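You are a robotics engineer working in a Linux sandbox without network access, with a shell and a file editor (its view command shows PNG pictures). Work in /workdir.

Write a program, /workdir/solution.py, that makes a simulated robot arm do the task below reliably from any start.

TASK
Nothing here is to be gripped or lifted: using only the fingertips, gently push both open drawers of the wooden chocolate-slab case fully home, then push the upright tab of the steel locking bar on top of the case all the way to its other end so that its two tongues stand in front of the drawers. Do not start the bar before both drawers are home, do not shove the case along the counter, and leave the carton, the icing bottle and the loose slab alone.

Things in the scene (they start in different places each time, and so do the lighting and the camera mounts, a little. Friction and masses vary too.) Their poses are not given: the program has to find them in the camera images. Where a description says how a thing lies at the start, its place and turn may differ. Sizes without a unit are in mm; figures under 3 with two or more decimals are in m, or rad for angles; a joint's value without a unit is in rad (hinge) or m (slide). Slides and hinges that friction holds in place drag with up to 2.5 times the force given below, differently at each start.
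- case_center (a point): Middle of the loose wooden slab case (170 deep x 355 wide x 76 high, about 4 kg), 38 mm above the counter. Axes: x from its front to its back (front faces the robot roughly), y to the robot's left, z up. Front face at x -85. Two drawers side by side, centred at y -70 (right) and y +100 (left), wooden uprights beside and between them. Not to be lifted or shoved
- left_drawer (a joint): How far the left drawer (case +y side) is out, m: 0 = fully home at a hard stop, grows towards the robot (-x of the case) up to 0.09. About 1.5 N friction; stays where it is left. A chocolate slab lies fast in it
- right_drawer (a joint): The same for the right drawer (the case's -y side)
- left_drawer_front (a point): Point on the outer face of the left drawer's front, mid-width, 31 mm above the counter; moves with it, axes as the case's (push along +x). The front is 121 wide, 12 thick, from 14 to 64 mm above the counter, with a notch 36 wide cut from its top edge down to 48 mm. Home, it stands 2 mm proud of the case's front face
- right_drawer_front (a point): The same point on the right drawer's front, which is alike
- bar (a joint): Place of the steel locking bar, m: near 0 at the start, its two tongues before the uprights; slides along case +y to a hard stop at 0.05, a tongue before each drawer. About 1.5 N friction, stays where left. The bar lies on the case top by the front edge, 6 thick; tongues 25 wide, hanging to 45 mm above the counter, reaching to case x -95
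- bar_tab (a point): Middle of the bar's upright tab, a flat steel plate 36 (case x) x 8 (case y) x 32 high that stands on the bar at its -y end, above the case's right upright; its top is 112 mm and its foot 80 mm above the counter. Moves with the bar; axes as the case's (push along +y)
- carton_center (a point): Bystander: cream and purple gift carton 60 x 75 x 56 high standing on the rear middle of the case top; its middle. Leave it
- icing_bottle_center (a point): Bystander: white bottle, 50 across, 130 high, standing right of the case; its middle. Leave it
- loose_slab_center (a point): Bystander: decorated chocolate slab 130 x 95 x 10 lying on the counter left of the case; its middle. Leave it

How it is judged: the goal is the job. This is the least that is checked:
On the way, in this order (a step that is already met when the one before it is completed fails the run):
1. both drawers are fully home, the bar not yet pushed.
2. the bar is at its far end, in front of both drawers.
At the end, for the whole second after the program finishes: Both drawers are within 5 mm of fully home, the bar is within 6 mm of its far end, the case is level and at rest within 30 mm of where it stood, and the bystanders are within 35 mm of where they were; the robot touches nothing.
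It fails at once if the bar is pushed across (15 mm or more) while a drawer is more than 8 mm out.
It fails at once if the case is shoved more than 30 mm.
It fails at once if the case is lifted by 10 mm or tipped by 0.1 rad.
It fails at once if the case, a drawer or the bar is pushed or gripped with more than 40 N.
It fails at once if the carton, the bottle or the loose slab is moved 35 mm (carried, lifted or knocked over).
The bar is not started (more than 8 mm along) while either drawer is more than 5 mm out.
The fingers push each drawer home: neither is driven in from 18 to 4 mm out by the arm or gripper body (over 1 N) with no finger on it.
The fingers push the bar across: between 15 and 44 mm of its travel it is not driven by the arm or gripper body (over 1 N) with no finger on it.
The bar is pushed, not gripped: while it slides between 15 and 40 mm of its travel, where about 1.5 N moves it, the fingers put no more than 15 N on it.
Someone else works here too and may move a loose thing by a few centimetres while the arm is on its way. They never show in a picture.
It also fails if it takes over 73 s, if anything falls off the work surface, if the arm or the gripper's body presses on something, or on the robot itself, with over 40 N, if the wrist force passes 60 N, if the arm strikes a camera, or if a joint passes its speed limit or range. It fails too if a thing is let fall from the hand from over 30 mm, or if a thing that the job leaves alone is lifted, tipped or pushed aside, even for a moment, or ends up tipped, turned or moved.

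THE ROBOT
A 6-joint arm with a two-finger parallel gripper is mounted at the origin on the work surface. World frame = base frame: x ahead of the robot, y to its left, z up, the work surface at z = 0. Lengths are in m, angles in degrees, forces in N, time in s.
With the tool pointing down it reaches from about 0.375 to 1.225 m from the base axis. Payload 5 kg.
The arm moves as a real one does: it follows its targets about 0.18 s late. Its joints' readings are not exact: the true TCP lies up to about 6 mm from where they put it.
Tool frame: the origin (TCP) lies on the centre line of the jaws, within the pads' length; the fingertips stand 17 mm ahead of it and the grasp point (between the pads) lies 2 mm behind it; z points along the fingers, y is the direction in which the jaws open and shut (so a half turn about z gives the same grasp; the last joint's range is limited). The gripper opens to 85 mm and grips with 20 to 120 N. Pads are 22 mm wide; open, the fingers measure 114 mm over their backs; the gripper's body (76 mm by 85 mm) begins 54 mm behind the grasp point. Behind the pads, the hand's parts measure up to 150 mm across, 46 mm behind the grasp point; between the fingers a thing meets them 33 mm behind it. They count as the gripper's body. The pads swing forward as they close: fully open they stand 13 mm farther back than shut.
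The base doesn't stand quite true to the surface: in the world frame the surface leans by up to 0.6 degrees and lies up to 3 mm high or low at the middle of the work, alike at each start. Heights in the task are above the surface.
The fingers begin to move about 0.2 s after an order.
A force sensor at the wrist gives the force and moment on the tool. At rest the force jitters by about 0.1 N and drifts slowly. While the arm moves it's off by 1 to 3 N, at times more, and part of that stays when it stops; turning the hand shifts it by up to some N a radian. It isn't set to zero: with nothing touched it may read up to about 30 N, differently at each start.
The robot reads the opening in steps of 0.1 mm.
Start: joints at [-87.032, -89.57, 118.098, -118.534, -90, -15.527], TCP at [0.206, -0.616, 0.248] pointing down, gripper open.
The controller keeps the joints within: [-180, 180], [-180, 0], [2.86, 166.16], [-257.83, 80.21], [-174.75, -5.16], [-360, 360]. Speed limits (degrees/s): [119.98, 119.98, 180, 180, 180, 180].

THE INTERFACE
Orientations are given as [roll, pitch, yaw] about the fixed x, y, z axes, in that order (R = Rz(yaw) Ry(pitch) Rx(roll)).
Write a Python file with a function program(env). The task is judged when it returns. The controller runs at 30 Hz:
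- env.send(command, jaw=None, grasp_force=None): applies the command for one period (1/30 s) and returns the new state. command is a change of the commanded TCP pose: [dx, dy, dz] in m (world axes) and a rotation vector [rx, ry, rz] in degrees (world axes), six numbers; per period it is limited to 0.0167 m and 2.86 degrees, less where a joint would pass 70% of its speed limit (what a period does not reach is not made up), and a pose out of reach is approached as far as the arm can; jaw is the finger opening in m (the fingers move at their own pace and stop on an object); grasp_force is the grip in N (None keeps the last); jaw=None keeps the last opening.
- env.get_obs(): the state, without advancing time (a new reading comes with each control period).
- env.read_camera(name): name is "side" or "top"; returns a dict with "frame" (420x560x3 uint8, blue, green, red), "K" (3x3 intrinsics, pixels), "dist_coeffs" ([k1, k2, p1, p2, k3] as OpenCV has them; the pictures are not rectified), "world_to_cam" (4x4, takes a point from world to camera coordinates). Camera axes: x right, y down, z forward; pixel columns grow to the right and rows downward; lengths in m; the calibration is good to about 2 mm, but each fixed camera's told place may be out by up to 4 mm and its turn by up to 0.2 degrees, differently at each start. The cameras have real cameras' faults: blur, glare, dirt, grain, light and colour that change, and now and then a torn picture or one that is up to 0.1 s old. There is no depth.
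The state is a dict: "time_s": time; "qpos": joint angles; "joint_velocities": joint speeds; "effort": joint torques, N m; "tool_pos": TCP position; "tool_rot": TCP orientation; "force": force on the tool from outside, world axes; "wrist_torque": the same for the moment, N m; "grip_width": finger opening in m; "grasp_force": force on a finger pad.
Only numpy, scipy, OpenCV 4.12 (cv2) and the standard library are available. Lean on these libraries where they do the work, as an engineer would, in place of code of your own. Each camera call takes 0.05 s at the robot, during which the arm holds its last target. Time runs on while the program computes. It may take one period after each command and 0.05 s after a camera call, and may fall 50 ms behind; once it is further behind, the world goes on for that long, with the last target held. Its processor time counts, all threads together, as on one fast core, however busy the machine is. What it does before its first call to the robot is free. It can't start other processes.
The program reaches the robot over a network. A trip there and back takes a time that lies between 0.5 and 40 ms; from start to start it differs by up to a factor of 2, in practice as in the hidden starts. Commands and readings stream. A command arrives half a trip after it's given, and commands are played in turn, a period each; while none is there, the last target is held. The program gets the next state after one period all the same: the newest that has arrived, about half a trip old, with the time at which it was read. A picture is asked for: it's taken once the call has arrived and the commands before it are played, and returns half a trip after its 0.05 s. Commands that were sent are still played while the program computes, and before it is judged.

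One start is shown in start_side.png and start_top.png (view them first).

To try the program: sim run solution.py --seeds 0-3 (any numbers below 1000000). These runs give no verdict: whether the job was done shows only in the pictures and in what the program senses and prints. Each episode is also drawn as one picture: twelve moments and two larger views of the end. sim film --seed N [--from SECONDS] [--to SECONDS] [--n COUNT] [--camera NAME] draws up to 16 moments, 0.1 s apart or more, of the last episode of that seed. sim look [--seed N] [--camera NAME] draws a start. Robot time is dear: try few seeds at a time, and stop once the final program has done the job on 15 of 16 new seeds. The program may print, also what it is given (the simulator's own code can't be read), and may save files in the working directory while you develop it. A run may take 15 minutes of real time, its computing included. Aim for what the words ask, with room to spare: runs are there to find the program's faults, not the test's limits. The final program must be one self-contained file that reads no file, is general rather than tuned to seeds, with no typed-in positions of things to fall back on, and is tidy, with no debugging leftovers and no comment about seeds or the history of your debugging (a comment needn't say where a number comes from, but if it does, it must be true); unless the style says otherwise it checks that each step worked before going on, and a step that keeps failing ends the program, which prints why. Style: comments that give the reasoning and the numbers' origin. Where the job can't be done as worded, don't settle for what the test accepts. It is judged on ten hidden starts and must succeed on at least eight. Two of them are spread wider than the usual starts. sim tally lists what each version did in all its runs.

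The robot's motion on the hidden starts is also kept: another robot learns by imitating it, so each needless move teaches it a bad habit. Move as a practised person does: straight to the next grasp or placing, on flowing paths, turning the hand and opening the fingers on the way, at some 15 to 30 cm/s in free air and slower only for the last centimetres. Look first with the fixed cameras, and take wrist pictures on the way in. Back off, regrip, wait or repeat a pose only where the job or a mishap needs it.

View /workdir/start_side.png

View /workdir/start_top.png

```bash
cd /workdir; ls -la; sim --help; python3 -V; nproc
```

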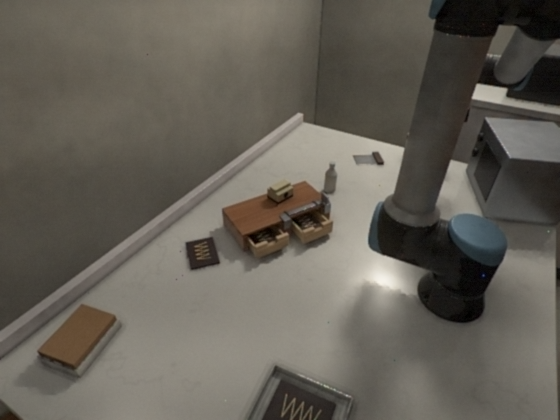

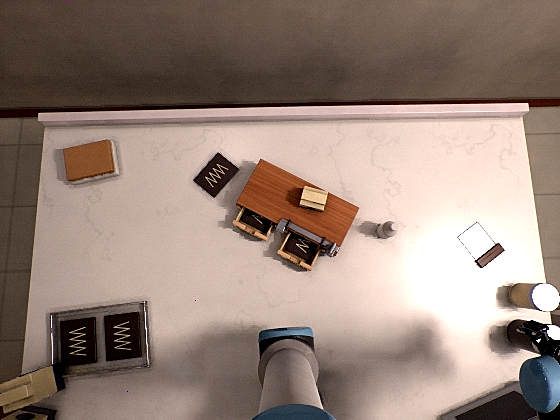

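```text
total 628
drwxr-xr-x  3 agent agent   4096 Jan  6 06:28 .
drwxr-xr-x 23 root  root    4096 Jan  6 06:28 ..
drwxr-xr-x  2 agent agent   4096 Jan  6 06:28 pics
-rw-r--r--  1 agent agent 248169 Jan  1  1970 start_side.png
-rw-r--r--  1 agent agent 380094 Jan  1  1970 start_top.png
usage: sim [-h] {run,look,film,tally} ...

positional arguments:
  {run,look,film,tally}

options:
  -h, --help            show this help message and exit
Python 3.13.15
4
```

```bash
cd /workdir; sim run --help; sim look --help; sim film --help; sim tally --help; ls pics; python3 -c "
import cv2
for n,b in (('top',(190,130,410,295)),('side',(170,140,370,290))):
    im=cv2.imread(f'start_{n}.png'); c=im[b[1]:b[3],b[0]:b[2]]
    cv2.imwrite(f'/tmp/{n}.png',cv2.resize(c,None,fx=5,fy=5,interpolation=cv2.INTER_CUBIC))
"; pip list 2>/dev/null
```

View /tmp/top.png

View /tmp/side.png

```text
usage: sim run [-h] [--seeds SEEDS] [--film] program

positional arguments:
  program

options:
  -h, --help     show this help message and exit
  --seeds SEEDS
  --film
usage: sim look [-h] [--seed SEED] [--camera CAMERA]

options:
  -h, --help       show this help message and exit
  --seed SEED
  --camera CAMERA
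usage: sim film [-h] [--seed SEED] [--from START] [--to STOP] [--n N]
                [--camera CAMERA]

options:
  -h, --help       show this help message and exit
  --seed SEED
  --from START
  --to STOP
  --n N
  --camera CAMERA
usage: sim tally [-h] [program]

positional arguments:
  program

options:
  -h, --help  show this help message and exit
```

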